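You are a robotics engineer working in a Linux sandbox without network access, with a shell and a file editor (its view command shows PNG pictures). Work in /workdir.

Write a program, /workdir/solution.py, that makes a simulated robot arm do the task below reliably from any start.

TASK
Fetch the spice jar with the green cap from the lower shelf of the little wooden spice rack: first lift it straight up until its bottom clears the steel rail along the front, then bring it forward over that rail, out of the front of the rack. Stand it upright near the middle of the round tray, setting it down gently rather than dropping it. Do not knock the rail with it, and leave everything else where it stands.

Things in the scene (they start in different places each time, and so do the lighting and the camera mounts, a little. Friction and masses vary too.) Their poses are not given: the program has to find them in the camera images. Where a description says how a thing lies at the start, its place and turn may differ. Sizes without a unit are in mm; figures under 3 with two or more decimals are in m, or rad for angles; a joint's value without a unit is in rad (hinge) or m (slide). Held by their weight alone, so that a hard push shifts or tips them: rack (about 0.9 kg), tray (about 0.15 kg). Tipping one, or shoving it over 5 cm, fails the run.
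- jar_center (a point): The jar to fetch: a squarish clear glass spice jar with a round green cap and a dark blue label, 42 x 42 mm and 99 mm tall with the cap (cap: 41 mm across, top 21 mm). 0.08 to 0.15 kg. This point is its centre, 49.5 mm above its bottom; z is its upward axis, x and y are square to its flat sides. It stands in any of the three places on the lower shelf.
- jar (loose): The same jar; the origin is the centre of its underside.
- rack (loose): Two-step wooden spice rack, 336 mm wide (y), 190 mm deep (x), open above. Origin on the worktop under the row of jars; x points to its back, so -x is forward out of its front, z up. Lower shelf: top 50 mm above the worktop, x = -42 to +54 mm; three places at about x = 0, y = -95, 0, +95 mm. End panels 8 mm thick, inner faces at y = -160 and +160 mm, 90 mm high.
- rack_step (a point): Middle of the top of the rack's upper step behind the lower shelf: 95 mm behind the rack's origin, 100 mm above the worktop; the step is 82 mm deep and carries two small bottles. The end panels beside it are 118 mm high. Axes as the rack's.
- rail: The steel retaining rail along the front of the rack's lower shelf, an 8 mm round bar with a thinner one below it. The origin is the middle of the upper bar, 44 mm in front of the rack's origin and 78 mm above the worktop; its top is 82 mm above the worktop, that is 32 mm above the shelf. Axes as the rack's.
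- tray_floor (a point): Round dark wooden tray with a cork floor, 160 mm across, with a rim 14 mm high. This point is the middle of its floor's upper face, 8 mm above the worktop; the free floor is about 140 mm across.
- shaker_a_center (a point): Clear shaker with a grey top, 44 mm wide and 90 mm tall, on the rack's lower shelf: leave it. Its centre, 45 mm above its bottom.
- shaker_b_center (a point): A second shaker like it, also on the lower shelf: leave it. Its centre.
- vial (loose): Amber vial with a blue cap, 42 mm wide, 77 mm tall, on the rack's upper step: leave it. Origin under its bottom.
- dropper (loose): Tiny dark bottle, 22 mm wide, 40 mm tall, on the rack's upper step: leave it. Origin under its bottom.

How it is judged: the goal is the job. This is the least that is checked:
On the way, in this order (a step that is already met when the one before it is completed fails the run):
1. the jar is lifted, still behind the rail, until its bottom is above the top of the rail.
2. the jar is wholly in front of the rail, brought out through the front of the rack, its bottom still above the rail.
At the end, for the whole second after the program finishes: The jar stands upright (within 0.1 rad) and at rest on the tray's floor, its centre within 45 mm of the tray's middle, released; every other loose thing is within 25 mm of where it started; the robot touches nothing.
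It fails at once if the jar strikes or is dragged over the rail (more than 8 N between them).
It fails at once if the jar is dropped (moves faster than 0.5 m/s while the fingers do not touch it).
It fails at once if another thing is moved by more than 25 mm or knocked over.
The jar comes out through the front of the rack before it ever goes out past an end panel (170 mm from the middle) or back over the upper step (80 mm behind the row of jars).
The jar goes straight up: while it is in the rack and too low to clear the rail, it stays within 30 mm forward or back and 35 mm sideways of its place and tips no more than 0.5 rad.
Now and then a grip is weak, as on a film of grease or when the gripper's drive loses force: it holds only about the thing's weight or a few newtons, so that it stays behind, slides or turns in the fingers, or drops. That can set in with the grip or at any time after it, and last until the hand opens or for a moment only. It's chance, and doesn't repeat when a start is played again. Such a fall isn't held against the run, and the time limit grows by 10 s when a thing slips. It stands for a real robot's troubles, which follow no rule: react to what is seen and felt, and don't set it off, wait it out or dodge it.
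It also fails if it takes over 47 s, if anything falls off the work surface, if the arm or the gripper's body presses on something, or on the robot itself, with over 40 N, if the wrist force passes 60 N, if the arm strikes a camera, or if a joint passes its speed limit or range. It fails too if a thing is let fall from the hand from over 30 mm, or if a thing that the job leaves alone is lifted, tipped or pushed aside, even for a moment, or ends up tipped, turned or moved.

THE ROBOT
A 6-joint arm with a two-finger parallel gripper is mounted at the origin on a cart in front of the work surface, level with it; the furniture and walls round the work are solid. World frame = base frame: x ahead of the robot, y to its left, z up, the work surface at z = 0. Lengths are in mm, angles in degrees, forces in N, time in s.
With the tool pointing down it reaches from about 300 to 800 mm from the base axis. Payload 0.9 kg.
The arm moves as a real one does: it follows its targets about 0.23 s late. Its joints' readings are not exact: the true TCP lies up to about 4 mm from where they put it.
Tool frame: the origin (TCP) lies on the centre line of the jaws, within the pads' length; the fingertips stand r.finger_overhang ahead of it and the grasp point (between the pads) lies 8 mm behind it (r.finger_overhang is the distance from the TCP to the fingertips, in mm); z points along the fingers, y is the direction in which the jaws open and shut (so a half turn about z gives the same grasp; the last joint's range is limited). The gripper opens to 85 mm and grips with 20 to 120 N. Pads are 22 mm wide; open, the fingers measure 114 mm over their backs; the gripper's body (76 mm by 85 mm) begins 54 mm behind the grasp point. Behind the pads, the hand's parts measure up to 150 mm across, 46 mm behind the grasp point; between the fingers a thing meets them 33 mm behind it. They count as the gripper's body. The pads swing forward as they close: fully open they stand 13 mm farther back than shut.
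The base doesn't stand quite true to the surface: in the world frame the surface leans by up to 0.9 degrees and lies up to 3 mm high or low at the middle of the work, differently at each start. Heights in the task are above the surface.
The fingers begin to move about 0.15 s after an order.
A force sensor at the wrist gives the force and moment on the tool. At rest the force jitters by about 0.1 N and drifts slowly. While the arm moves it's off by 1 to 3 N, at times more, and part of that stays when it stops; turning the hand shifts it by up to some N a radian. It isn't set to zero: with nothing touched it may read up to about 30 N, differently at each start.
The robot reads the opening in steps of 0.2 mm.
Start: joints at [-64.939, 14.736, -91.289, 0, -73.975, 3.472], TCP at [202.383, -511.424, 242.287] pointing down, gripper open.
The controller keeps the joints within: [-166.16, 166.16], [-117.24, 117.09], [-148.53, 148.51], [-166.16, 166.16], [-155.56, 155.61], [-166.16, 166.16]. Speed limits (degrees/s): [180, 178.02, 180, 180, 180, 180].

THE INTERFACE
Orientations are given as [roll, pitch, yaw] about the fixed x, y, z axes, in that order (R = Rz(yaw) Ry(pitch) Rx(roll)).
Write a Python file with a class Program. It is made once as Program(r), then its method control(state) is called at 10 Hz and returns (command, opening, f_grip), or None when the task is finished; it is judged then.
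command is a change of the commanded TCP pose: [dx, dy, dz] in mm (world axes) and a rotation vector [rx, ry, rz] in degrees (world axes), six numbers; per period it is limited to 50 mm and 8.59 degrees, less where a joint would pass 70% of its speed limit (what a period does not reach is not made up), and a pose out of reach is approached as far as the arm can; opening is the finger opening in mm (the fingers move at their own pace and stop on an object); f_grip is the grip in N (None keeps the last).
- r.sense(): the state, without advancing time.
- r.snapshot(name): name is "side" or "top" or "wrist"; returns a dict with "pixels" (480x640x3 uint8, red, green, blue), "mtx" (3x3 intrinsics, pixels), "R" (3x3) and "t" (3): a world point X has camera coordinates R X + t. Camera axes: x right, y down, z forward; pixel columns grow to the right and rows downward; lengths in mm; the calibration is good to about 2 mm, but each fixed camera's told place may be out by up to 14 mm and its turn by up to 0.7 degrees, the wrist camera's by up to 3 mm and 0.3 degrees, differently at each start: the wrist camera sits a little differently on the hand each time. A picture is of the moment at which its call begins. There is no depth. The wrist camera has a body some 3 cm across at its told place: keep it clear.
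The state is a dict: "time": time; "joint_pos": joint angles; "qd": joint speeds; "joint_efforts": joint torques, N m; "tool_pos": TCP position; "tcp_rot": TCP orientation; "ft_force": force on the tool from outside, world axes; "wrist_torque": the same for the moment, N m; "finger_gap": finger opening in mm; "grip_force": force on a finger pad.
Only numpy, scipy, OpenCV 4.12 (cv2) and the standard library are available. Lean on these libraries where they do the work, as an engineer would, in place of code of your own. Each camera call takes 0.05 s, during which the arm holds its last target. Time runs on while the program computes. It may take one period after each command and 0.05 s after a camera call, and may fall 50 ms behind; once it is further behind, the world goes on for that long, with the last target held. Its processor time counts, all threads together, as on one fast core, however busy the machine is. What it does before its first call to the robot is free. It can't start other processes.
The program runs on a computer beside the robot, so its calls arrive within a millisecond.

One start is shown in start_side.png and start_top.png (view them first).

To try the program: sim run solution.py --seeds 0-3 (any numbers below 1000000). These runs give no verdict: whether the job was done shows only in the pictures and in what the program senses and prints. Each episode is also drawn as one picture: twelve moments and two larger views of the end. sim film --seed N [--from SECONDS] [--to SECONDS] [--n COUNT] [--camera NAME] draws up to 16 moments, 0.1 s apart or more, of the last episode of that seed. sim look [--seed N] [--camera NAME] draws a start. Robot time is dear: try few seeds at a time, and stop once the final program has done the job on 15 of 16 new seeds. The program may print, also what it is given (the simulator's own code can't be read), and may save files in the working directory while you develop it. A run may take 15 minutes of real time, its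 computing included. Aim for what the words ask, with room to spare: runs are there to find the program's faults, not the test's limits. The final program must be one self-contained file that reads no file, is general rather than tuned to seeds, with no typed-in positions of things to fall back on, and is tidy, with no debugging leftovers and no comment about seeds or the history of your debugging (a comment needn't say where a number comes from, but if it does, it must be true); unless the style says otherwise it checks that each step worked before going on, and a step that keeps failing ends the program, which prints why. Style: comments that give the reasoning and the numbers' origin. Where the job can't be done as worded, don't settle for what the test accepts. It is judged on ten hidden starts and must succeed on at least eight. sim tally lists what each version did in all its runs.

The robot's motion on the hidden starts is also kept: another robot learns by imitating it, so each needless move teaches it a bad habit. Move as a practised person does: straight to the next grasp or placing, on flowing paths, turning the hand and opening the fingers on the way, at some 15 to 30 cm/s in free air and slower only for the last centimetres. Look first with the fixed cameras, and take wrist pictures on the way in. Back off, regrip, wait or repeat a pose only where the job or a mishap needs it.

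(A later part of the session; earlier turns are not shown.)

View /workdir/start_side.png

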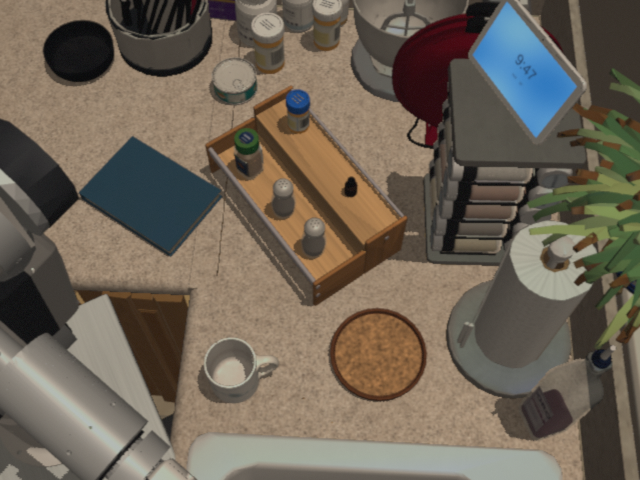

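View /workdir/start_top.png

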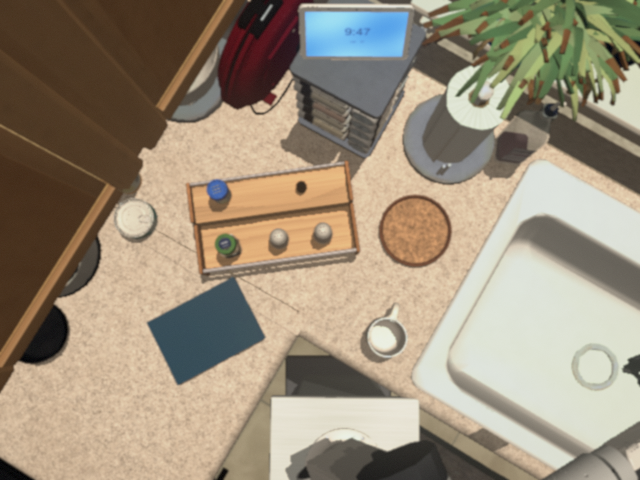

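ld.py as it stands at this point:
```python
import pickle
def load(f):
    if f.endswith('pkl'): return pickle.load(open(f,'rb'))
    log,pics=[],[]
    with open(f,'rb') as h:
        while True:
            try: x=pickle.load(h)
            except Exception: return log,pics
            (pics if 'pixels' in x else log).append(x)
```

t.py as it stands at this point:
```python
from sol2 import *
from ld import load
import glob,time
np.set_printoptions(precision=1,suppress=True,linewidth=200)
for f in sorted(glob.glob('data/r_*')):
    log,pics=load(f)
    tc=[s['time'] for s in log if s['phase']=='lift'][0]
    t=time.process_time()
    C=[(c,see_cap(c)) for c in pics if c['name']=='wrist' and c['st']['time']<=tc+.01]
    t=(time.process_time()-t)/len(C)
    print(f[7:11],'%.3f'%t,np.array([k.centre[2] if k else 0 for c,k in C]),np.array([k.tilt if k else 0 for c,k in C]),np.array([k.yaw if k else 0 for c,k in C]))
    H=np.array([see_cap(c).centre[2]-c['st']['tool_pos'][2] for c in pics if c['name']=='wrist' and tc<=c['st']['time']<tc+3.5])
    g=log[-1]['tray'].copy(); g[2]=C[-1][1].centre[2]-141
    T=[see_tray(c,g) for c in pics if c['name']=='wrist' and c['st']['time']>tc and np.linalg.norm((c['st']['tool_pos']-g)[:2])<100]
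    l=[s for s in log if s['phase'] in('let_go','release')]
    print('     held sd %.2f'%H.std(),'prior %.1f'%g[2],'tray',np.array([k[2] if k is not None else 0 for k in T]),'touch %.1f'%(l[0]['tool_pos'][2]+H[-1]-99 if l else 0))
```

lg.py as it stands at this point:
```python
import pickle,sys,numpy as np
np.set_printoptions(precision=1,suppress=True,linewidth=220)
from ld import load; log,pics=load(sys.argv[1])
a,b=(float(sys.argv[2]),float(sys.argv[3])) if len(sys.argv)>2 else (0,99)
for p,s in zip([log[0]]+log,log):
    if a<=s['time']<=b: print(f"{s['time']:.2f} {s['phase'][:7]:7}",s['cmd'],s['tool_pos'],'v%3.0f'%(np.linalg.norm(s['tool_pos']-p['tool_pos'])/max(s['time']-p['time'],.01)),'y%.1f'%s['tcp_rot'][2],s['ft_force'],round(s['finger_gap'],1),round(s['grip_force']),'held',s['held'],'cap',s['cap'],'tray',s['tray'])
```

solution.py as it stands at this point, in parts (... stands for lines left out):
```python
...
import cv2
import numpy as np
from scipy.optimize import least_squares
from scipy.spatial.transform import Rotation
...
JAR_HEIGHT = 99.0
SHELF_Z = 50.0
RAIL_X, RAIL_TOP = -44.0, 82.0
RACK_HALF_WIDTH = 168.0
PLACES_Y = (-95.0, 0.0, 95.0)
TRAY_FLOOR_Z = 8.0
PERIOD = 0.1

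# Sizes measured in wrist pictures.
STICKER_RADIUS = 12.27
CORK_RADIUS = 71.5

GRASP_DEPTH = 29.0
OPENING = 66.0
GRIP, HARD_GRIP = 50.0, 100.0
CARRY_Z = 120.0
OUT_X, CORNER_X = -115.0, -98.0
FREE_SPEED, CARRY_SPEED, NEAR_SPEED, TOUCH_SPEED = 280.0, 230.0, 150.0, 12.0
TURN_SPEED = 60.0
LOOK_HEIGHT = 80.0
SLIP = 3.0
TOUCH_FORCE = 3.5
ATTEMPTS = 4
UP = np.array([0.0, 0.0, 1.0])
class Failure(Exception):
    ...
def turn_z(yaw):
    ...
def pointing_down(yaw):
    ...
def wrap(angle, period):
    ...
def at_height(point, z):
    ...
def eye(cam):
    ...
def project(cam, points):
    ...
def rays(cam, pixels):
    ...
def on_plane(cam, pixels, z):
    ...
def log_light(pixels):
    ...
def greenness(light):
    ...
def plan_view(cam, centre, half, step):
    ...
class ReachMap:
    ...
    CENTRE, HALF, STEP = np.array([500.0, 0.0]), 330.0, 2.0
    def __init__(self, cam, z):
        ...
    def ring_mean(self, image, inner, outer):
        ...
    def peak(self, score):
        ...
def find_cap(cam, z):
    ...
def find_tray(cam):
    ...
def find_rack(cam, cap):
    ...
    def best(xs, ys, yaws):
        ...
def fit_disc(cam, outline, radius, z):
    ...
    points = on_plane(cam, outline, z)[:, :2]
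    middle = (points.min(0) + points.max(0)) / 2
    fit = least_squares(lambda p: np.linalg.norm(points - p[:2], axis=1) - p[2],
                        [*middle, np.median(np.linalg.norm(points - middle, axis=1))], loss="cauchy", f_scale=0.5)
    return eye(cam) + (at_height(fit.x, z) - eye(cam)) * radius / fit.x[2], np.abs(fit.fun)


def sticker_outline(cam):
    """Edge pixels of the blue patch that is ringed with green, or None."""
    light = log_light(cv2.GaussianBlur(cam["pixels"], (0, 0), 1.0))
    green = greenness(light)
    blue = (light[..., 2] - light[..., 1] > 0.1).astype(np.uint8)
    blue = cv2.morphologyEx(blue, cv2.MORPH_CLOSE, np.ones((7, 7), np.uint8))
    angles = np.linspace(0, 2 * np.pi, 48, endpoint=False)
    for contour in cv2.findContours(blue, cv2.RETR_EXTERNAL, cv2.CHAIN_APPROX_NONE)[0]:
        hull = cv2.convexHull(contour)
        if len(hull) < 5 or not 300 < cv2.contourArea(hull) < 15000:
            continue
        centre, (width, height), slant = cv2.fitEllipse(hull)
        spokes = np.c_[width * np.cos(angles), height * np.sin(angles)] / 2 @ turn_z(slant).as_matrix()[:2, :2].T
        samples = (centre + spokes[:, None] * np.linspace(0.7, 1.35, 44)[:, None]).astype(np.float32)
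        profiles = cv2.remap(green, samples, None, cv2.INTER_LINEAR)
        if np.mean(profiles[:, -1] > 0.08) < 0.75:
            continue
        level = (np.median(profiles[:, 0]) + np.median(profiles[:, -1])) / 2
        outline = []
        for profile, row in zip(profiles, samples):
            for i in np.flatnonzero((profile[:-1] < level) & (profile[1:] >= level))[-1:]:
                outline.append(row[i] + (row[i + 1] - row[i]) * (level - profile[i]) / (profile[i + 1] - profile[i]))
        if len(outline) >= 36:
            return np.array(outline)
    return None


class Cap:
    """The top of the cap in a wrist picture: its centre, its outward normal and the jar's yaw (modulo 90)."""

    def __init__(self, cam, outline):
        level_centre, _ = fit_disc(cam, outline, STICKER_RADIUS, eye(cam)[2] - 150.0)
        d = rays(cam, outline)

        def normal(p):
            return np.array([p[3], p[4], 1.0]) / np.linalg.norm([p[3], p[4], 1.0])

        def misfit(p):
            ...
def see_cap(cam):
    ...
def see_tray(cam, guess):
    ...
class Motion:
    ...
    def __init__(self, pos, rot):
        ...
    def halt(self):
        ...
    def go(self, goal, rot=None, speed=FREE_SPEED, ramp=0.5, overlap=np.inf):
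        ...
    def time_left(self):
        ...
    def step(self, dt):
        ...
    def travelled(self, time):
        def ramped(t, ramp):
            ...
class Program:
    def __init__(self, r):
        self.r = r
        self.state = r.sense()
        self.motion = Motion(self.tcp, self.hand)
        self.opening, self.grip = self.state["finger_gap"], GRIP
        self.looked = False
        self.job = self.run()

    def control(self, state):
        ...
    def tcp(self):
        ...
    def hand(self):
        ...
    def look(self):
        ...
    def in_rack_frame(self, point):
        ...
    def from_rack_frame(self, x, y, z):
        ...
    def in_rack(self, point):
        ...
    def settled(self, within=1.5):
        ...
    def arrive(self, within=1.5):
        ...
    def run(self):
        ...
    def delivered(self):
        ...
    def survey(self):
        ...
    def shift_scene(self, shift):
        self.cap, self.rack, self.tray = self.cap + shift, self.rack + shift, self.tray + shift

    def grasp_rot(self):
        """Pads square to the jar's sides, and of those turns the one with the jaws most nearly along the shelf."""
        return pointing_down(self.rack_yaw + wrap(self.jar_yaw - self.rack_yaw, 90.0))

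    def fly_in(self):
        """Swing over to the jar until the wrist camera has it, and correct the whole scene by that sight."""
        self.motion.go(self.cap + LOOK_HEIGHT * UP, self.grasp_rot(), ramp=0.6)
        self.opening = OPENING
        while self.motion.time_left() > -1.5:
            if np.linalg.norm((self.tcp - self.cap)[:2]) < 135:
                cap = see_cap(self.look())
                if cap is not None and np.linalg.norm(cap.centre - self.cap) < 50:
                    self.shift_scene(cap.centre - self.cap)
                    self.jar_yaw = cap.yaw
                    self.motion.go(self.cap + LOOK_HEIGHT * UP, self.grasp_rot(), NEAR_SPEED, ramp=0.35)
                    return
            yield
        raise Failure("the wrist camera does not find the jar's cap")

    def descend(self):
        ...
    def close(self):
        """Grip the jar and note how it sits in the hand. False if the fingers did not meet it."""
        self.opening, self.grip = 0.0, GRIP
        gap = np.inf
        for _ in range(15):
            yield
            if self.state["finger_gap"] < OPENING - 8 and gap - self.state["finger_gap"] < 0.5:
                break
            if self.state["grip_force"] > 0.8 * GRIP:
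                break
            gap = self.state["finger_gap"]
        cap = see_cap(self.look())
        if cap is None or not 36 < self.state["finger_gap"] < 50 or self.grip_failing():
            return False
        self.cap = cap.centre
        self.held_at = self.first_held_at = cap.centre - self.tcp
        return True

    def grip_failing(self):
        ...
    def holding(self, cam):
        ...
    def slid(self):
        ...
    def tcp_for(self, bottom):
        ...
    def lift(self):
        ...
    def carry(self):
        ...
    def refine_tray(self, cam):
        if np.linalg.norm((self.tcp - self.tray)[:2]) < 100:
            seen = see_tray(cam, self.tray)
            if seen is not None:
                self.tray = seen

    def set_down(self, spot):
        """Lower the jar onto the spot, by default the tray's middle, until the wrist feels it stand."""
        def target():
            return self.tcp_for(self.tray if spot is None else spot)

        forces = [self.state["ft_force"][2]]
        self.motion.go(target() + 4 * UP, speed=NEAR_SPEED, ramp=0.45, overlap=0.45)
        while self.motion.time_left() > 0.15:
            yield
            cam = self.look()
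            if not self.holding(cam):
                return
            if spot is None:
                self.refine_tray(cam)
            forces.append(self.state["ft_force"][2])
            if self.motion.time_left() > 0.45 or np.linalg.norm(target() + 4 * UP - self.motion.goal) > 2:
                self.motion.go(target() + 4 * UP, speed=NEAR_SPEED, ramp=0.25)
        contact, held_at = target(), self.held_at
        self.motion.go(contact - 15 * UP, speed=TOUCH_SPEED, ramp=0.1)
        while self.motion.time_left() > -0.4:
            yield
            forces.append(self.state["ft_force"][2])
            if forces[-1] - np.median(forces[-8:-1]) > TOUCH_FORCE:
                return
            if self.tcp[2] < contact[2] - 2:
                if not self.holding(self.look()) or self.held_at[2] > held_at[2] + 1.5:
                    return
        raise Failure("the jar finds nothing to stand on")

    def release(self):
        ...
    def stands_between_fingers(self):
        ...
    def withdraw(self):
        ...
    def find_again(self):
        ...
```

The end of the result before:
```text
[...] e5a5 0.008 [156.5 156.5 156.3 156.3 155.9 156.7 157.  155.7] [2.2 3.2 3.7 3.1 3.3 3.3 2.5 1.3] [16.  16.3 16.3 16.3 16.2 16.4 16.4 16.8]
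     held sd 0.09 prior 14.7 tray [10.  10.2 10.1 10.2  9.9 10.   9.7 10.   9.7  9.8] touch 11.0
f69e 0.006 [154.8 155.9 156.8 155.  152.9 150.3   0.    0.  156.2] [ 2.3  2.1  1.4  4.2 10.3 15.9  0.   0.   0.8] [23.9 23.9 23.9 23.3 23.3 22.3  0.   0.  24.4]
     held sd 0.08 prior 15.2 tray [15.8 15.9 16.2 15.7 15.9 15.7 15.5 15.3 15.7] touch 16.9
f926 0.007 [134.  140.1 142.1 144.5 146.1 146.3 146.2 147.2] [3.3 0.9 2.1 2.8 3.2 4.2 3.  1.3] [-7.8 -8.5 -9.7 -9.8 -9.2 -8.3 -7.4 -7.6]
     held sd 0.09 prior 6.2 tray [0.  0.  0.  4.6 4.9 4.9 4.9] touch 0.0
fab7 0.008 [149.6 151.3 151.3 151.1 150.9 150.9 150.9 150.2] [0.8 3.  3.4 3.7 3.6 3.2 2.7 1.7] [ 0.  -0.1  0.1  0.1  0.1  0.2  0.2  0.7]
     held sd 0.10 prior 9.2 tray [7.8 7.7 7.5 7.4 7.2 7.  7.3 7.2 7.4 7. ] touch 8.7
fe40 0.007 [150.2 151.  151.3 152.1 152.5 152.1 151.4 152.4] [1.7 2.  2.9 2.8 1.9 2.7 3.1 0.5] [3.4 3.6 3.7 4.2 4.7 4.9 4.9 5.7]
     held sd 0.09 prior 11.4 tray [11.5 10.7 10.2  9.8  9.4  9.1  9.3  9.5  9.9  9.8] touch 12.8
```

```bash
cd /workdir; cat > t.py <<'E'
from sol2 import *
from ld import load
import glob
out=[]
for f,idx in ((glob.glob('data/r_f69e*')[0],(3,4,5,6,7,8)),):
    log,pics=load(f)
    W=[c for c in pics if c['name']=='wrist']
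    for i in idx:
        c=W[i]; im=c['pixels'][...,::-1].copy(); o=sticker_outline(c)
        if o is not None:
            for p in o: im[int(round(p[1])),int(round(p[0]))]=(0,0,255)
        out.append(im)
cv2.imwrite('a.png',np.vstack([np.hstack(out[:3]),np.hstack(out[3:6])]))
E
python3 t.py
```

View /workdir/a.png

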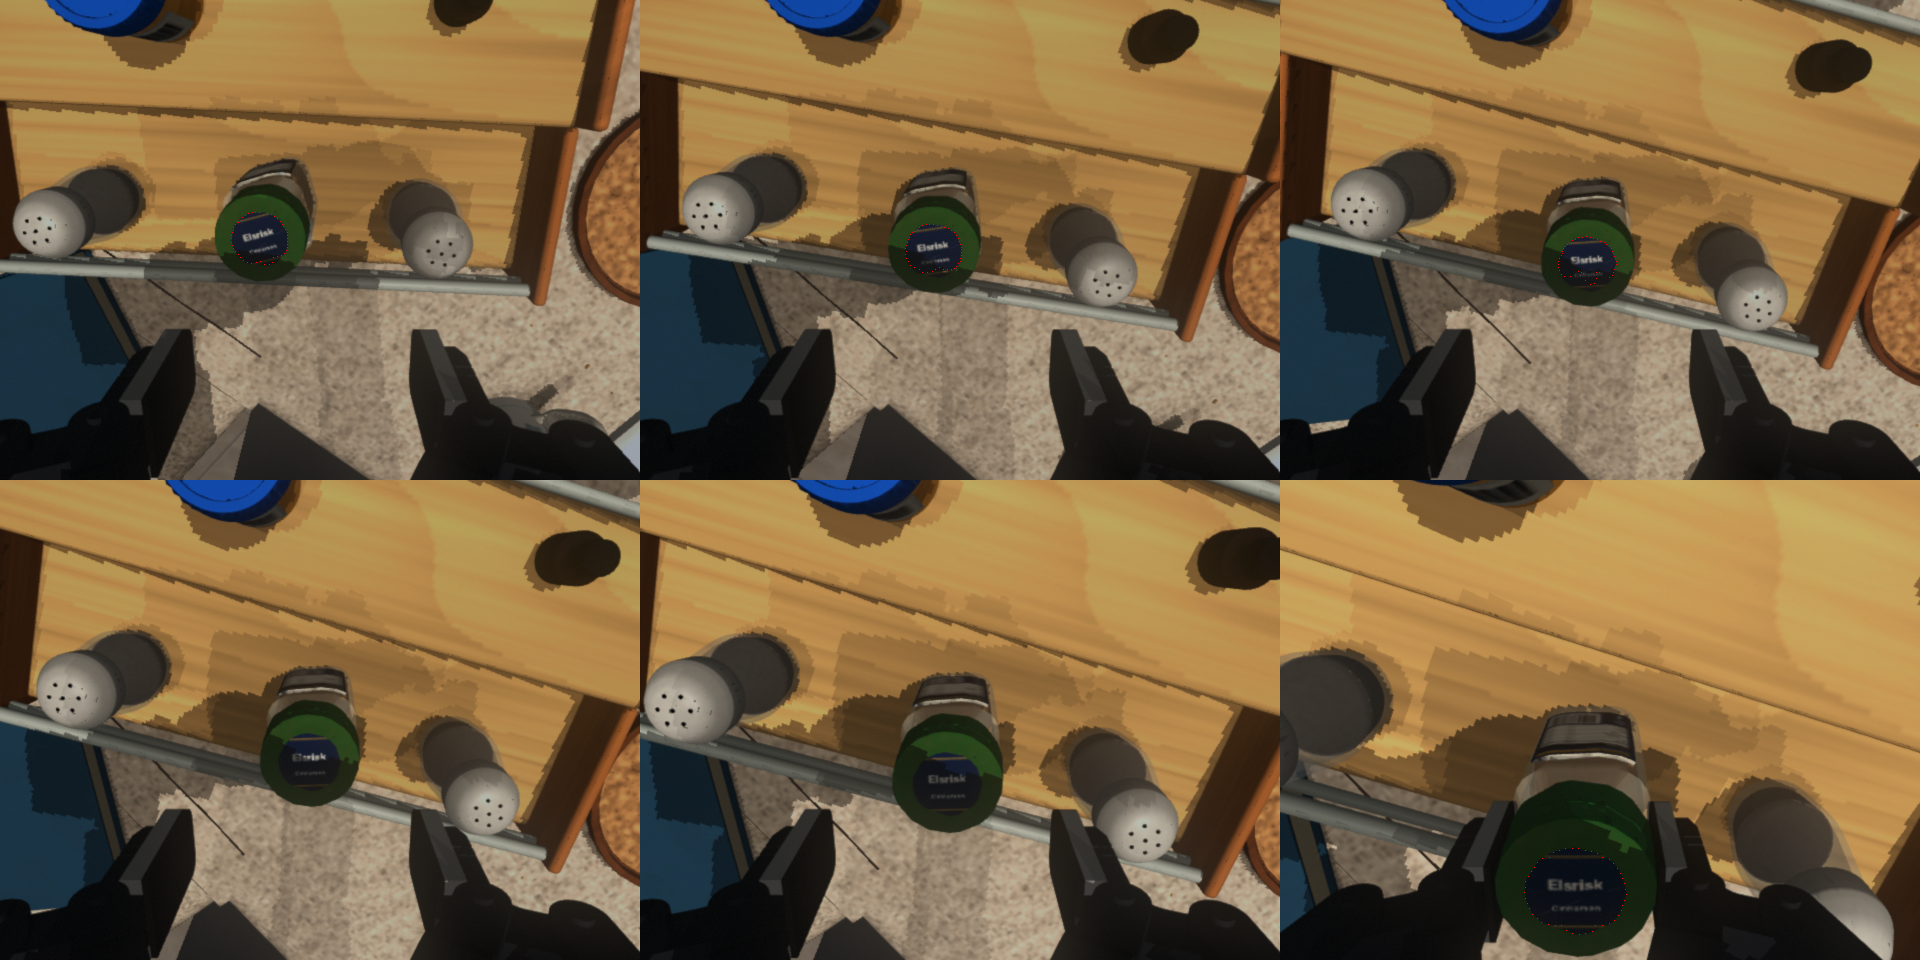

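```bash
cd /workdir; cp sol2.py solution.py; python3 - <<'E'
s=open('solution.py').read()
s=s.replace("STICKER_RADIUS = 12.27","STICKER_RADIUS = 12.3").replace("CORK_RADIUS = 71.5","CORK_RADIUS = 71.0")
a=s.index("def sticker_outline"); b=s.index("class Cap:")
s=s[:a]+'''def sticker_outline(cam):
    """Edge pixels of the bluish patch with the greenest ring round it, or None."""
    pixels = cv2.GaussianBlur(cam["pixels"].astype(np.float32), (0, 0), 1.0)
    # Plain green minus blue is blind to a white sheen, and motion blur leaves its half-way point on the edge.
    contrast = pixels[..., 1] - pixels[..., 2]
    angles = np.linspace(0, 2 * np.pi, 48, endpoint=False)
    for threshold in (6, -4):  # the first suits a washed-out sticker, the second a cap in deep shade
        patches = cv2.morphologyEx((contrast < threshold).astype(np.uint8), cv2.MORPH_CLOSE, np.ones((5, 5), np.uint8))
        best, greenest = None, 0.1
        for contour in cv2.findContours(patches, cv2.RETR_LIST, cv2.CHAIN_APPROX_NONE)[0]:
            hull = cv2.convexHull(contour)
            if len(hull) < 8 or not 300 < cv2.contourArea(hull) < 15000:
                continue
            centre, (width, height), slant = cv2.fitEllipse(hull)
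            spokes = np.c_[width * np.cos(angles), height * np.sin(angles)] / 2 @ turn_z(slant).as_matrix()[:2, :2].T
            samples = (centre + spokes[:, None] * np.linspace(0.7, 1.35, 44)[:, None]).astype(np.float32)
            ring = cv2.remap(pixels, samples[:, -1:], None, cv2.INTER_LINEAR)
            green = np.percentile(greenness(log_light(ring)), 25)
            if green > greenest:
                best, greenest = samples, green
        if best is None:
            continue
        outline = []
        for profile, row in zip(cv2.remap(contrast, best, None, cv2.INTER_LINEAR), best):
            level = (profile[:10].min() + profile[-4:].mean()) / 2
            for i in np.flatnonzero((profile[:-1] < level) & (profile[1:] >= level))[-1:]:
                outline.append(row[i] + (row[i + 1] - row[i]) * (level - profile[i]) / (profile[i + 1] - profile[i]))
        if len(outline) >= 40:
            return np.array(outline)
    return None


'''+s[b:]
a=s.index("    def fly_in"); b=s.index("    def close")
s=s[:a]+'''    def sight_cap(self, within):
        """Where a wrist picture taken on the move puts the standing jar's cap, and its yaw; None if not near there."""
        cam = self.look()
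        cap = see_cap(cam)
        if cap is None:
            return None
        # Sideways motion smears the sticker and spoils its size; then the height known so far is the better one.
        steady = np.linalg.norm((self.motion.pos - self.tcp)[:2]) < 15
        z = np.clip(cap.centre[2], self.cap[2] - 4, self.cap[2] + 4) if steady else self.cap[2]
        centre = on_plane(cam, project(cam, cap.centre[None]), z)[0]
        return (centre, cap.yaw) if np.linalg.norm(centre - self.cap) < within else None

    def fly_in(self):
        """Swing over to the jar until the wrist camera has it, and correct the whole scene by that sight."""
        self.motion.go(self.cap + LOOK_HEIGHT * UP, self.grasp_rot(), ramp=0.6)
        self.opening = OPENING
        while self.motion.time_left() > -1.5:
            sight = self.sight_cap(within=50) if np.linalg.norm((self.tcp - self.cap)[:2]) < 135 else None
            if sight is not None:
                self.shift_scene(sight[0] - self.cap)
                self.jar_yaw = sight[1]
                self.motion.go(self.cap + LOOK_HEIGHT * UP, self.grasp_rot(), NEAR_SPEED, ramp=0.35)
                return
            yield
        raise Failure("the wrist camera does not find the jar's cap")

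    def descend(self):
        """Lower the open fingers round the jar, steering by wrist pictures until they reach the cap."""
        self.motion.go(self.cap - GRASP_DEPTH * UP, self.grasp_rot(), NEAR_SPEED, ramp=0.45, overlap=0.35)
        yield
        while self.tcp[2] > self.cap[2] + 25 and self.motion.time_left() > -1:
            sight = self.sight_cap(within=15)
            if sight is not None:
                self.cap, self.jar_yaw = sight
                self.motion.go(self.cap - GRASP_DEPTH * UP, self.grasp_rot(), NEAR_SPEED, ramp=0.3)
            yield
        yield from self.arrive(within=12.0)

'''+s[b:]
open('solution.py','w').write(s)
s=open('devtail.py').read()
s=s.replace("        g=s.job;","""        if INJECT and c is not None and s.phase==INJECT[0] and not hasattr(s,'t0'): s.t0=st['time']+INJECT[1]+INJECT[2]*(_z.crc32(np.round(s.r.pics[0]['t'],1).tobytes())%100)/100
        if hasattr(s,'t0') and c is not None and s.t0<=st['time']<s.t0+INJECT[3]: c=(c[0],INJECT[4],c[2])
        g=s.job;""")
open('devtail.py','w').write(s)
E
cat > dev.sh <<'E'
cat solution.py devtail.py > dev.py; echo "INJECT=${2:-None}" >> dev.py; sim run dev.py --seeds $1
E
sed -i 's/from sol2/from solution/' t.py; cat > t.py <<'E'
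from solution import *
from ld import load
import glob,time
np.set_printoptions(precision=1,suppress=True,linewidth=200)
for f in sorted(glob.glob('data/r_*')):
    log,pics=load(f)
    t=time.process_time()
    C=[(c,see_cap(c)) for c in pics if c['name']=='wrist']
    t=(time.process_time()-t)/len(C)
    print(f[7:11],'%.3f'%t,'miss',[i for i,(c,k) in enumerate(C) if k is None],np.array([k.centre[2] if k else 0 for c,k in C[:9]]),np.array([k.tilt if k else 0 for c,k in C[:9]]),max(k.tilt for c,k in C[9:] if k).round(1))
E
python3 t.py; mkdir -p old; mv data/r_* old/; sh dev.sh 20-23 "('carry',0.5,1.6,0.3,46)"
```

```text
08d5 0.009 miss [] [154.7 155.2 155.1 155.3 155.2 155.8 155.  154.8 154.8] [1.8 2.4 2.8 2.5 2.1 0.7 1.8 0.6 0.6] 1.1
0b50 0.010 miss [] [152.6 155.9 155.7 154.8 155.5 155.8 155.4 155.  154.6] [3.3 2.  2.5 3.3 3.9 2.6 1.5 2.3 1.5] 1.8
118f 0.009 miss [] [150.4 150.1 150.4 150.6 151.  150.4 150.4 149.7 149.7] [2.5 2.8 3.  1.8 0.7 2.6 1.8 1.  1. ] 1.8
3a55 0.009 miss [0] [  0.  153.1 154.5 153.8 153.7 153.7 153.7 153.8 153.3] [0.  2.  1.9 3.  3.2 2.8 2.8 2.6 1.6] 2.3
5417 0.008 miss [] [151.  151.8 152.  151.  153.8 155.7 153.4 152.4 152.4] [2.1 2.2 2.9 0.8 1.6 2.6 1.2 0.7 0.7] 1.0
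6419 0.007 miss [] [139.6 147.8 151.2 149.9 151.2 151.9 151.6 151.4 151.4] [ 5.7  9.9 10.   6.6  2.   3.   3.3  0.9  0.9] 1.1
7ce8 0.009 miss [] [154.  152.9 153.1 153.  153.4 152.7 152.8 152.9 152.3] [3.9 3.  3.1 2.3 2.1 2.6 1.7 1.4 0.5] 1.0
8d22 0.009 miss [0] [  0.  153.5 153.  152.  154.1 154.3 153.  152.8 152.4] [0.  1.4 2.5 1.5 1.8 4.3 1.6 1.5 0.5] 1.5
8f4e 0.009 miss [0] [  0.  151.  151.6 149.1 150.8 151.  151.  151.1 150.7] [0.  1.6 2.4 2.2 3.9 3.1 2.9 2.7 4.2] 2.1
b519 0.006 miss [] [157.5 157.6 157.6 157.1 157.5 158.1 158.  157.2 157.3] [1.8 2.2 2.3 4.  2.  1.7 1.7 0.4 0.4] 1.2
d84d 0.007 miss [0] [  0.  150.1 150.7 153.3 152.1 152.6 152.5 152.2 152.3] [0.  2.9 3.1 1.1 2.5 2.  2.4 1.7 0.6] 1.0
e5a5 0.008 miss [] [155.9 155.9 155.9 155.9 155.5 156.2 156.7 155.4 155.5] [2.4 3.2 3.4 3.  3.1 3.3 2.5 1.3 1.4] 1.6
f69e 0.008 miss [] [154.3 155.4 156.2 155.7 155.9 156.3 156.6 156.6 156. ] [2.3 1.9 1.6 1.7 3.5 1.4 2.3 1.8 0.7] 1.2
f926 0.008 miss [] [139.4 142.  142.7 144.  145.8 145.8 145.8 147.  147. ] [1.7 3.  4.2 2.9 2.9 3.8 3.  1.2 1.2] 1.4
fab7 0.009 miss [] [148.9 150.8 150.8 150.6 150.5 150.5 150.4 150.  150. ] [0.9 2.9 3.2 3.5 3.4 3.  2.5 1.8 1.7] 2.4
fe40 0.009 miss [] [149.6 150.5 150.9 151.8 152.1 151.4 150.9 152.2 152.1] [2.1 2.  3.  2.6 1.9 2.6 3.4 0.5 0.5] 1.6
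seed 20: ran (10.23 s, 0.08 s of it while the program computed)
  peaks (forces smoothed over 0.04 s; joint_speed as a share of its limit): {'wrist_N': 13.8, 'joint_speed': 0.26}
  printed:
    Stopped: the jar is not standing in view
    fly_in@0.0 descend@3.2 close@4.8 lift@5.2 carry@5.8 release@7.6 withdraw@7.9 end@8.8
    place [ -1.  94. 149.] mingrip 0 yaw 8.5 end off [-53.8 448.2 143.2] maxslid 109.4 data/r_d99d_1eb7.pk
seed 21: ran (9.68 s, 0.08 s of it while the program computed)
  peaks (forces smoothed over 0.04 s; joint_speed as a share of its limit): {'wrist_N': 13.24, 'joint_speed': 0.21}
  printed:
    Stopped: the jar is not standing in view
    fly_in@0.0 descend@2.5 close@3.9 lift@4.3 carry@4.9 set_down@6.6 release@7.0 withdraw@7.4 end@8.2
    place [  8. -98. 149.] mingrip 0 yaw 1.0 end off [ -5.5 208.  138.4] maxslid 105.6 data/r_0761_c818.pk
seed 22: ran (9.47 s, 0.07 s of it while the program computed)
  peaks (forces smoothed over 0.04 s; joint_speed as a share of its limit): {'wrist_N': 11.43, 'joint_speed': 0.21}
  printed:
    Stopped: the jar is not standing in view
    fly_in@0.0 descend@2.4 close@3.9 lift@4.3 carry@4.9 set_down@6.5 release@6.8 withdraw@7.2 end@8.0
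    place [ -1. -92. 149.] mingrip 0 yaw 3.0 end off [-36.9 194.9 139.2] maxslid 109.2 data/r_52f6_77f0.pk
seed 23: ran (9.08 s, 0.08 s of it while the program computed)
  peaks (forces smoothed over 0.04 s; joint_speed as a share of its limit): {'wrist_N': 14.56, 'joint_speed': 0.22}
  printed:
    Stopped: the jar is not standing in view
    fly_in@0.0 descend@2.7 close@4.1 lift@4.5 carry@5.1 release@6.6 withdraw@6.8 end@7.6
    place [  4.  -0. 149.] mingrip 28 yaw 1.0 end off [-33.3 285.1 148.5] maxslid 39.2 data/r_e00b_d23b.pk
seed 20 drawn, picture: /workdir/pics/film_36_20.png
seed 21 drawn, picture: /workdir/pics/film_36_21.png
seed 22 drawn, picture: /workdir/pics/film_36_22.png
seed 23 drawn, picture: /workdir/pics/film_36_23.png
4 run
```

```bash
cd /workdir; cat > t2.py <<'E'
from ld import load
import glob,cv2,numpy as np
rows=[]
for f in sorted(glob.glob('data/r_*')):
    log,pics=load(f); print(f)
    rows.append(np.hstack([c['pixels'][...,::-1] for c in pics[-3:]]))
cv2.imwrite('a.png',np.vstack(rows))
E
python3 t2.py; python3 lg.py data/r_0761_c818.pk 6 9 | cut -c1-140
```

View /workdir/a.png

```text
data/r_0761_c818.pk
data/r_52f6_77f0.pk
data/r_d99d_1eb7.pk
data/r_e00b_d23b.pk
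6.13 carry   [428.3 -92.5 191.1] [388.2 -17.5 193.4] v163 y-7.3 [-6.1  5.2 -1. ] 40.2 50 held [ 0.5 -0.1 27.8] cap [496.5  26.3 155. ] tray 
6.28 carry   [ 450.1 -119.2  191.1] [397.3 -44.7 193.4] v191 y-7.4 [-5.4  4.4 -1.7] 40.2 50 held [ 0.5 -0.1 27.8] cap [496.5  26.3 155. ] tr
6.43 carry   [ 471.9 -145.9  191.1] [414.3 -71.8 193.6] v213 y-7.4 [-5.4  5.  -2.3] 40.2 50 held [ 0.6 -0.1 27.8] cap [496.5  26.3 155. ] tr
6.58 set_dow [ 490.7 -168.9  189.1] [435.2 -98.7 193.7] v227 y-7.4 [-3.7  5.8 -2.1] 40.2 50 held [ 0.6 -0.1 27.8] cap [496.5  26.3 155. ] tr
6.73 set_dow [ 499.9 -180.1  180.4] [ 456.8 -125.5  193.8] v229 y-7.4 [-4.7  4.1 -2. ] 40.2 50 held [ 0.5 -0.1 27.7] cap [496.5  26.3 155. ]
6.88 set_dow [ 501.2 -181.2  171.2] [ 476.7 -150.1  192.6] v211 y-7.4 [-3.2  4.7 -0.5] 46.0 0 held [ 0.7 -1.5 -6.9] cap [496.5  26.3 155. ] 
7.03 release [ 501.2 -181.2  187. ] [ 489.4 -167.5  187. ] v149 y-7.5 [-3.6  4.2 -1. ] 46.0 0 held [  7.3 -38.5 -77.8] cap [496.5  26.3 155.
7.18 release [ 501.2 -181.2  187. ] [ 496.3 -176.3  178.8] v 92 y-7.5 [-3.7  4.3 -1.3] 32.8 0 held [  7.3 -38.5 -77.8] cap [496.5  26.3 155.
7.28 release [ 501.2 -181.2  187. ] [ 499.5 -179.1  180. ] v 45 y-7.5 [-3.6  3.6 -1.8] 31.2 0 held [  7.3 -38.5 -77.8] cap [496.5  26.3 155.
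7.38 withdra [ 501.2 -181.2  190.2] [ 500.9 -180.4  183.6] v 41 y-7.5 [-3.8  3.6 -0.2] 46.0 0 held [  7.3 -38.5 -77.8] cap [496.5  26.3 155.
7.53 withdra [ 501.2 -181.2  199.3] [ 501.1 -181.2  185.9] v 16 y-7.5 [-4.1  3.6 -0.3] 65.7 0 held [  7.3 -38.5 -77.8] cap [496.5  26.3 155.
7.63 withdra [ 501.2 -181.2  213.2] [ 500.9 -181.3  187.1] v 13 y-7.5 [-4.3  4.  -0.7] 65.9 0 held [  7.3 -38.5 -77.8] cap [496.5  26.3 155.
7.73 withdra [ 501.2 -181.2  228.1] [ 500.7 -181.4  191.1] v 40 y-7.5 [-4.1  4.2 -1.3] 65.9 0 held [  7.3 -38.5 -77.8] cap [496.5  26.3 155.
7.83 withdra [ 501.2 -181.2  240. ] [ 501.  -181.4  200.2] v 91 y-7.5 [-3.8  4.4 -0.7] 65.9 0 held [  7.3 -38.5 -77.8] cap [496.5  26.3 155.
7.93 withdra [ 501.2 -181.2  245.9] [ 501.4 -181.6  212.6] v124 y-7.5 [-4.   4.6 -0.4] 65.9 0 held [  7.3 -38.5 -77.8] cap [496.5  26.3 155.
8.03 withdra [ 501.2 -181.2  247. ] [ 501.7 -181.7  225.2] v126 y-7.5 [-4.2  3.5 -0.5] 65.9 0 held [  7.3 -38.5 -77.8] cap [496.5  26.3 155.
8.13 withdra [ 501.2 -181.2  247. ] [ 501.8 -181.7  235.3] v101 y-7.5 [-4.7  4.6 -0.2] 65.9 0 held [  7.3 -38.5 -77.8] cap [496.5  26.3 155.
8.23 end     [ 501.2 -181.2  247. ] [ 501.7 -181.6  241.5] v 62 y-7.5 [-3.9  4.  -0.5] 65.9 0 held [  7.3 -38.5 -77.8] cap [496.5  26.3 155.
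```

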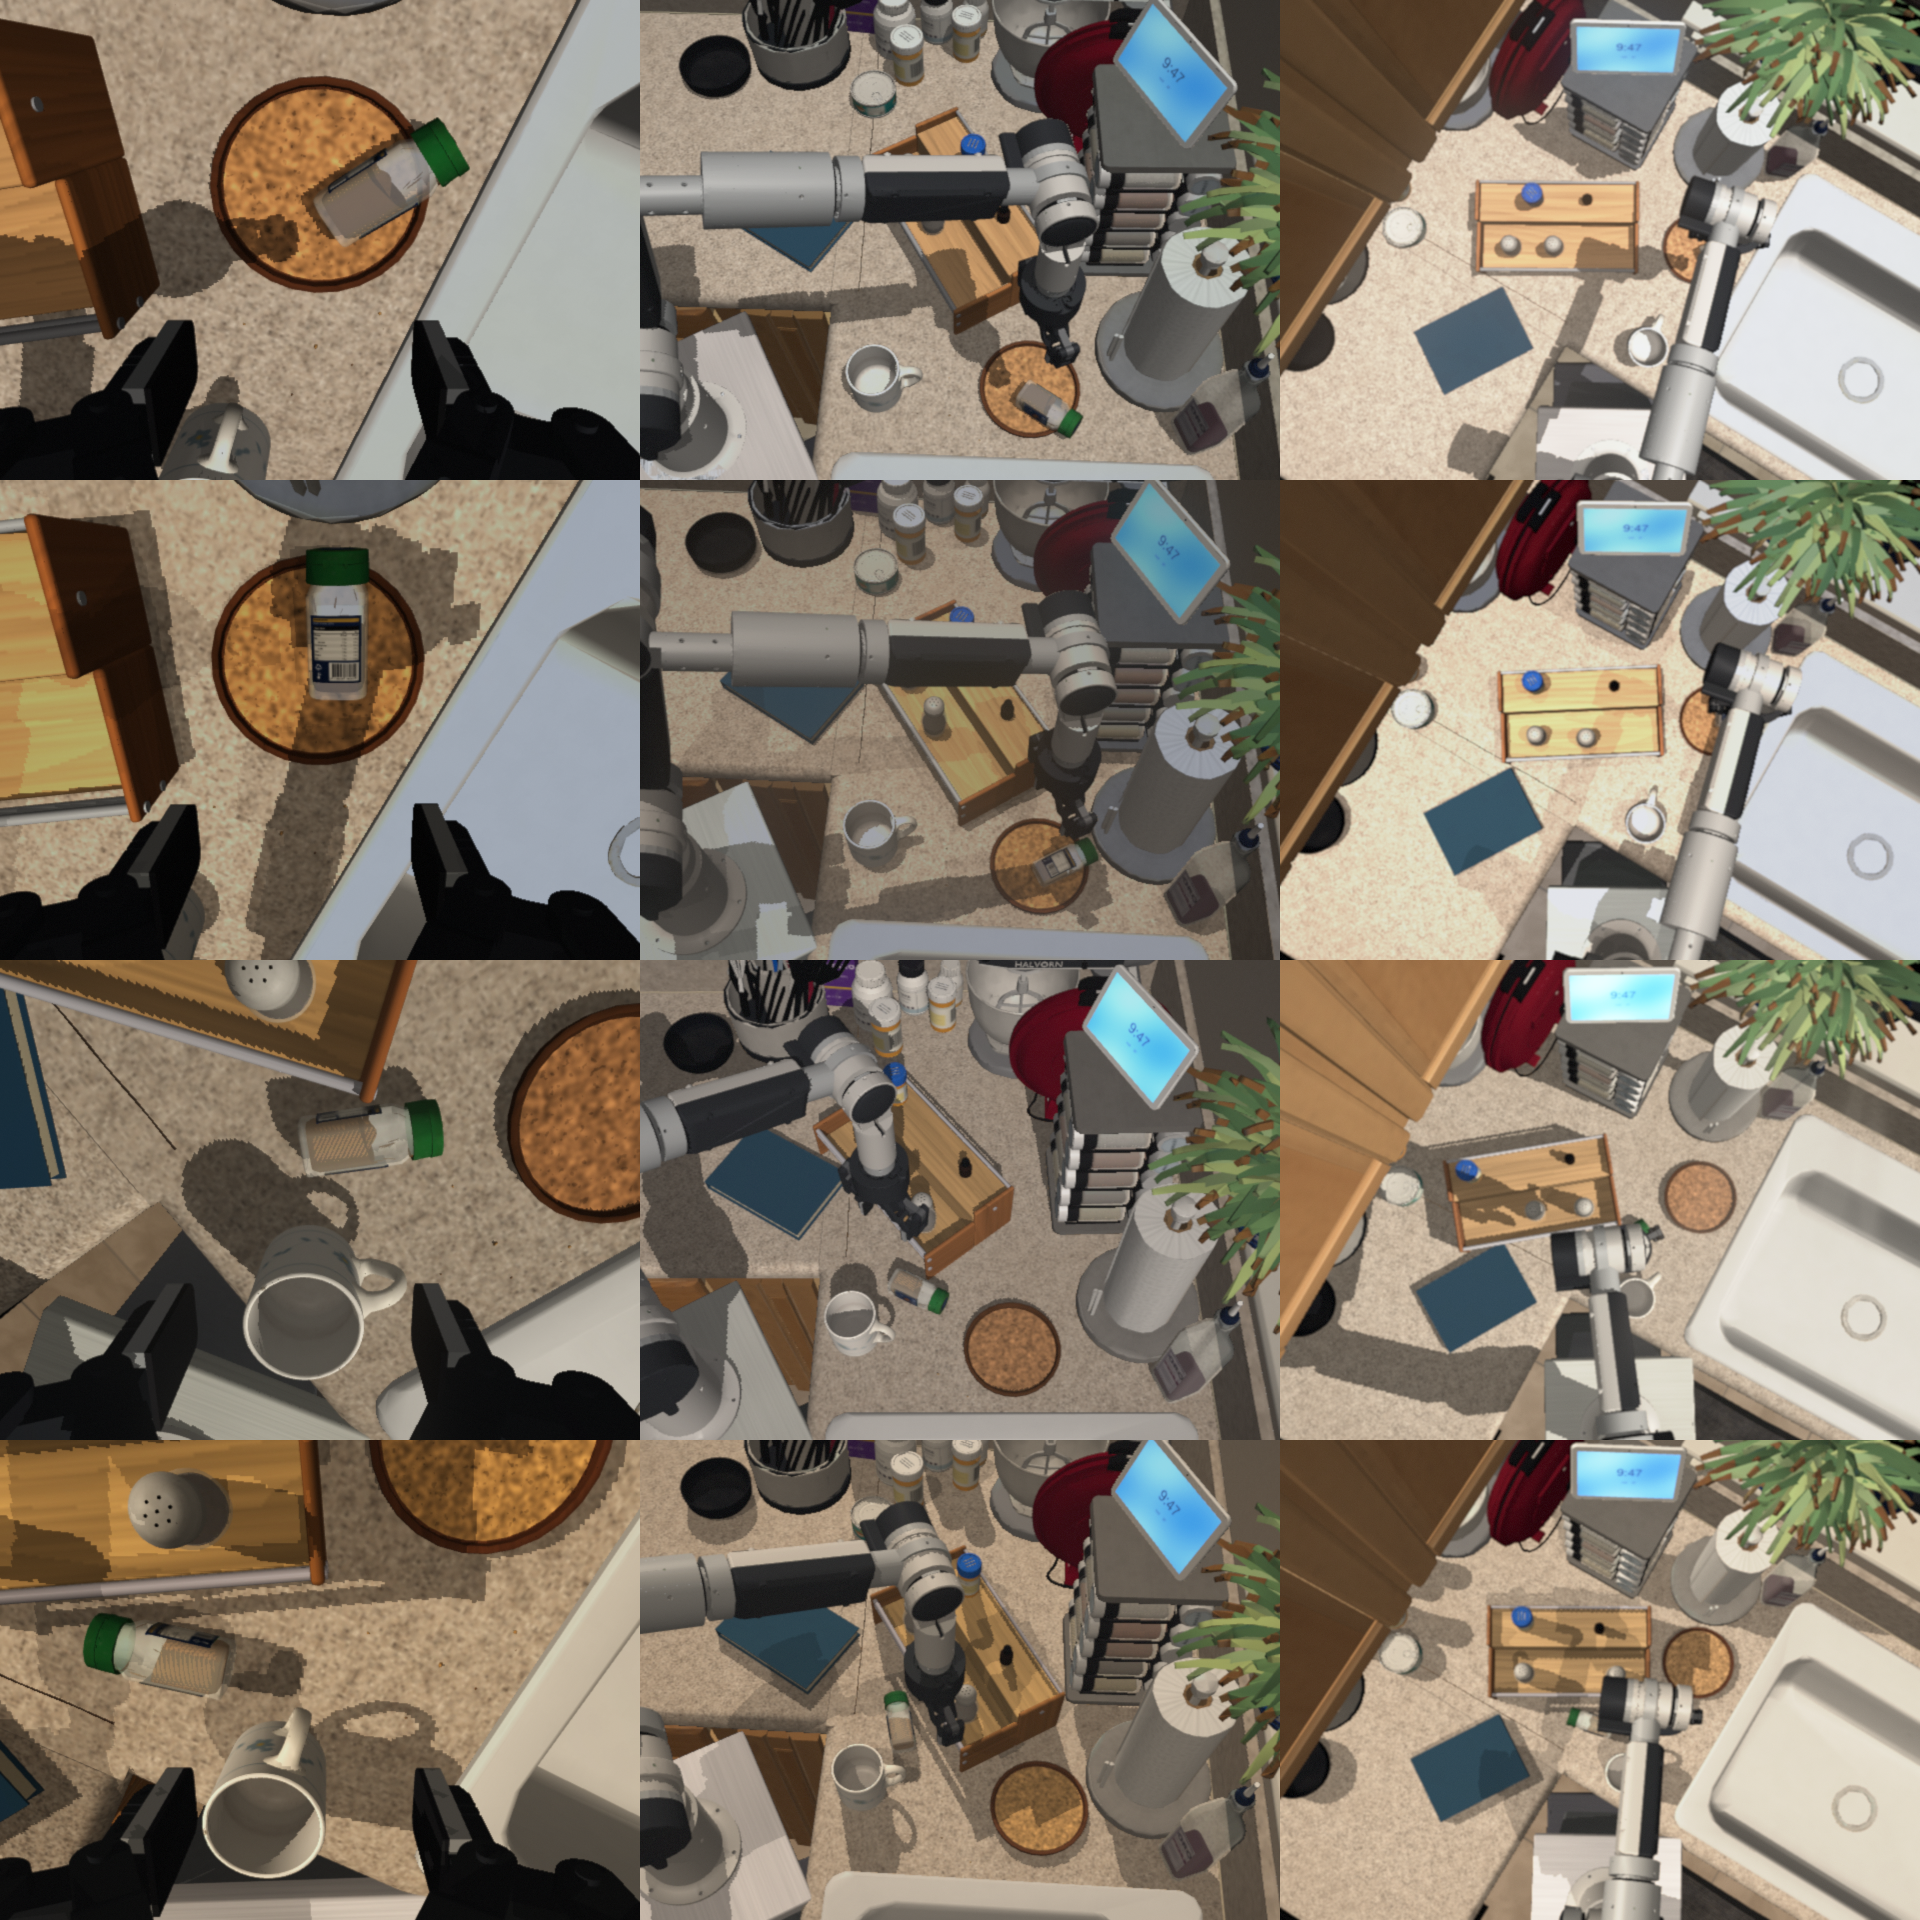

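```bash
cd /workdir; mkdir -p lying; mv data/r_* lying/; python3 - <<'E'
s=open('solution.py').read()
s=s.replace('''        self.cap = cap.centre
        self.held_at = self.first_held_at = cap.centre - self.tcp
''','''        if not self.levelled:
            self.shift_scene((cap.centre[2] - JAR_HEIGHT - SHELF_Z - self.rack[2]) * UP)
            self.levelled = True
        self.cap = cap.centre
        self.held_at = self.first_held_at = cap.centre - self.tcp
''')
s=s.replace("        self.looked = False\n        self.job","        self.looked = self.levelled = self.tray_seen = False\n        self.job")
s=s.replace('''            if seen is not None:
                self.tray = seen
''','''            if seen is not None and abs(seen[2] - self.rack[2] - TRAY_FLOOR_Z) < 10:
                self.tray, self.tray_seen = seen, True
''')
s=s.replace("target() + 4 * UP","hover()").replace("        forces = [self.state[\"ft_force\"][2]]\n","""        def hover():
            return target() + (4 if self.tray_seen or spot is not None else 10) * UP

        forces = [self.state["ft_force"][2]]
""")
open('solution.py','w').write(s)
E
sh dev.sh 11; sh dev.sh 15;  sh dev.sh 24-35 | grep -v drawn
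```

```text
seed 11: ran (12.05 s, 0.05 s of it while the program computed)
  peaks (forces smoothed over 0.04 s; joint_speed as a share of its limit): {'wrist_N': 19.55, 'joint_speed': 0.25}
  printed:
    fly_in@0.0 descend@3.0 close@4.4 lift@4.8 carry@5.4 set_down@8.0 release@9.7 withdraw@9.8 end@10.7
    place [  5.  90. 151.] mingrip 50 yaw -0.5 end off [  0.4  -0.7 101.3] maxslid 0.1 data/r_f926_35c2.pk
seed 11 drawn, picture: /workdir/pics/film_37_11.png
1 run
seed 15: ran (11.01 s, 0.06 s of it while the program computed)
  peaks (forces smoothed over 0.04 s; joint_speed as a share of its limit): {'wrist_N': 19.77, 'joint_speed': 0.22}
  printed:
    fly_in@0.0 descend@2.6 close@4.0 lift@4.4 carry@5.0 set_down@6.8 release@8.6 withdraw@8.8 end@9.7
    place [  6. -92. 147.] mingrip 50 yaw 0.0 end off [  0.2  -1.5 101.8] maxslid 0.2 data/r_6419_8fac.pk
seed 15 drawn, picture: /workdir/pics/film_38_15.png
1 run
seed 24: ran (11.71 s, 0.06 s of it while the program computed)
  peaks (forces smoothed over 0.04 s; joint_speed as a share of its limit): {'wrist_N': 13.46, 'joint_speed': 0.23}
  printed:
    fly_in@0.0 descend@2.9 close@4.3 lift@4.7 carry@5.3 set_down@7.4 release@9.3 withdraw@9.5 end@10.4
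    place [ 11.  -4. 146.] mingrip 50 yaw 15.5 end off [ 0.4 -1.3 98.3] maxslid 0.3 data/r_204e_6397.pk
seed 25: ran (12.17 s, 0.07 s of it while the program computed)
  peaks (forces smoothed over 0.04 s; joint_speed as a share of its limit): {'wrist_N': 15.59, 'joint_speed': 0.25}
  printed:
    fly_in@0.0 descend@3.2 close@4.7 lift@5.1 carry@5.7 set_down@8.1 release@9.8 withdraw@10.0 end@10.8
    place [  2.  91. 145.] mingrip 50 yaw 11.0 end off [ -0.   -0.6 100.6] maxslid 0.3 data/r_efe6_1fd1.pk
seed 26: ran (10.78 s, 0.08 s of it while the program computed)
  peaks (forces smoothed over 0.04 s; joint_speed as a share of its limit): {'wrist_N': 20.53, 'joint_speed': 0.21}
  printed:
    fly_in@0.0 descend@2.6 close@4.1 lift@4.5 carry@5.1 set_down@6.6 release@8.4 withdraw@8.6 end@9.4
    place [  3. -93. 147.] mingrip 50 yaw 15.0 end off [ -0.2  -0.8 100.9] maxslid 0.2 data/r_db7b_7f64.pk
seed 27: ran (11.5 s, 0.1 s of it while the program computed)
  peaks (forces smoothed over 0.04 s; joint_speed as a share of its limit): {'wrist_N': 14.14, 'joint_speed': 0.22}
  printed:
    fly_in@0.0 descend@2.8 close@4.2 lift@4.6 carry@5.2 set_down@7.3 release@9.1 withdraw@9.3 end@10.2
    place [ 14.  11. 145.] mingrip 50 yaw 7.0 end off [  0.4  -1.9 100.5] maxslid 0.2 data/r_ee2b_23fa.pk
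seed 28: ran (12.45 s)
  peaks (forces smoothed over 0.04 s; joint_speed as a share of its limit): {'wrist_N': 14.13, 'joint_speed': 0.24}
  printed:
    fly_in@0.0 descend@3.0 close@4.6 lift@5.0 carry@5.6 set_down@8.2 release@10.1 withdraw@10.2 end@11.1
    place [  6.  95. 145.] mingrip 50 yaw 0.0 end off [ 0.4 -0.8 99.1] maxslid 0.2 data/r_f50b_3c54.pk
seed 29: ran (10.5 s)
  peaks (forces smoothed over 0.04 s; joint_speed as a share of its limit): {'wrist_N': 15.46, 'joint_speed': 0.21}
  printed:
    fly_in@0.0 descend@2.5 close@3.9 lift@4.3 carry@4.9 set_down@6.4 release@8.1 withdraw@8.3 end@9.2
    place [   5. -100.  144.] mingrip 50 yaw 0.5 end off [  0.4  -0.2 101.3] maxslid 0.2 data/r_a59a_302c.pk
seed 30: ran (10.75 s)
  peaks (forces smoothed over 0.04 s; joint_speed as a share of its limit): {'wrist_N': 17.06, 'joint_speed': 0.21}
  printed:
    fly_in@0.0 descend@2.4 close@3.9 lift@4.2 carry@4.8 set_down@6.7 release@8.3 withdraw@8.6 end@9.4
    place [  4. -83. 148.] mingrip 50 yaw 12.5 end off [  0.3  -0.3 101.6] maxslid 0.2 data/r_6633_2e9c.pk
seed 31: ran (11.28 s, 0.08 s of it while the program computed)
  peaks (forces smoothed over 0.04 s; joint_speed as a share of its limit): {'wrist_N': 13.36, 'joint_speed': 0.22}
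  printed:
    fly_in@0.0 descend@2.7 close@4.1 lift@4.5 carry@5.1 set_down@7.1 release@8.9 withdraw@9.1 end@9.9
    place [  9.   1. 145.] mingrip 50 yaw 10.0 end off [-0.5 -1.4 98.6] maxslid 0.2 data/r_4220_f68f.pk
seed 32: ran (11.45 s)
  peaks (forces smoothed over 0.04 s; joint_speed as a share of its limit): {'wrist_N': 15.25, 'joint_speed': 0.23}
  printed:
    fly_in@0.0 descend@2.6 close@4.0 lift@4.5 carry@5.0 set_down@7.2 release@9.1 withdraw@9.2 end@10.1
    place [  6.  -7. 144.] mingrip 50 yaw 5.5 end off [  0.8  -0.8 101.1] maxslid 0.2 data/r_92f5_917c.pk
seed 33: ran (12.02 s, 0.07 s of it while the program computed)
  peaks (forces smoothed over 0.04 s; joint_speed as a share of its limit): {'wrist_N': 14.41, 'joint_speed': 0.24}
  printed:
    fly_in@0.0 descend@3.1 close@4.5 lift@4.9 carry@5.5 set_down@7.9 release@9.6 withdraw@9.8 end@10.7
    place [ -0.  92. 147.] mingrip 50 yaw 4.0 end off [ -0.2  -0.4 100.9] maxslid 0.2 data/r_fcbd_0514.pk
seed 34: ran (10.75 s)
  peaks (forces smoothed over 0.04 s; joint_speed as a share of its limit): {'wrist_N': 15.98, 'joint_speed': 0.22}
  printed:
    fly_in@0.0 descend@2.3 close@3.8 lift@4.2 carry@4.8 set_down@6.5 release@8.3 withdraw@8.6 end@9.4
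    place [   8. -100.  148.] mingrip 50 yaw 3.0 end off [  0.5  -1.3 100.5] maxslid 0.3 data/r_9e7d_b3d3.pk
seed 35: ran (11.82 s, 0.07 s of it while the program computed)
  peaks (forces smoothed over 0.04 s; joint_speed as a share of its limit): {'wrist_N': 13.55, 'joint_speed': 0.23}
  printed:
    fly_in@0.0 descend@2.9 close@4.4 lift@4.8 carry@5.4 set_down@7.6 release@9.4 withdraw@9.6 end@10.5
    place [  0.  -1. 147.] mingrip 11 yaw 6.5 end off [-1.6 -1.  99. ] maxslid 3.0 data/r_c8f0_ee93.pk
12 run
```

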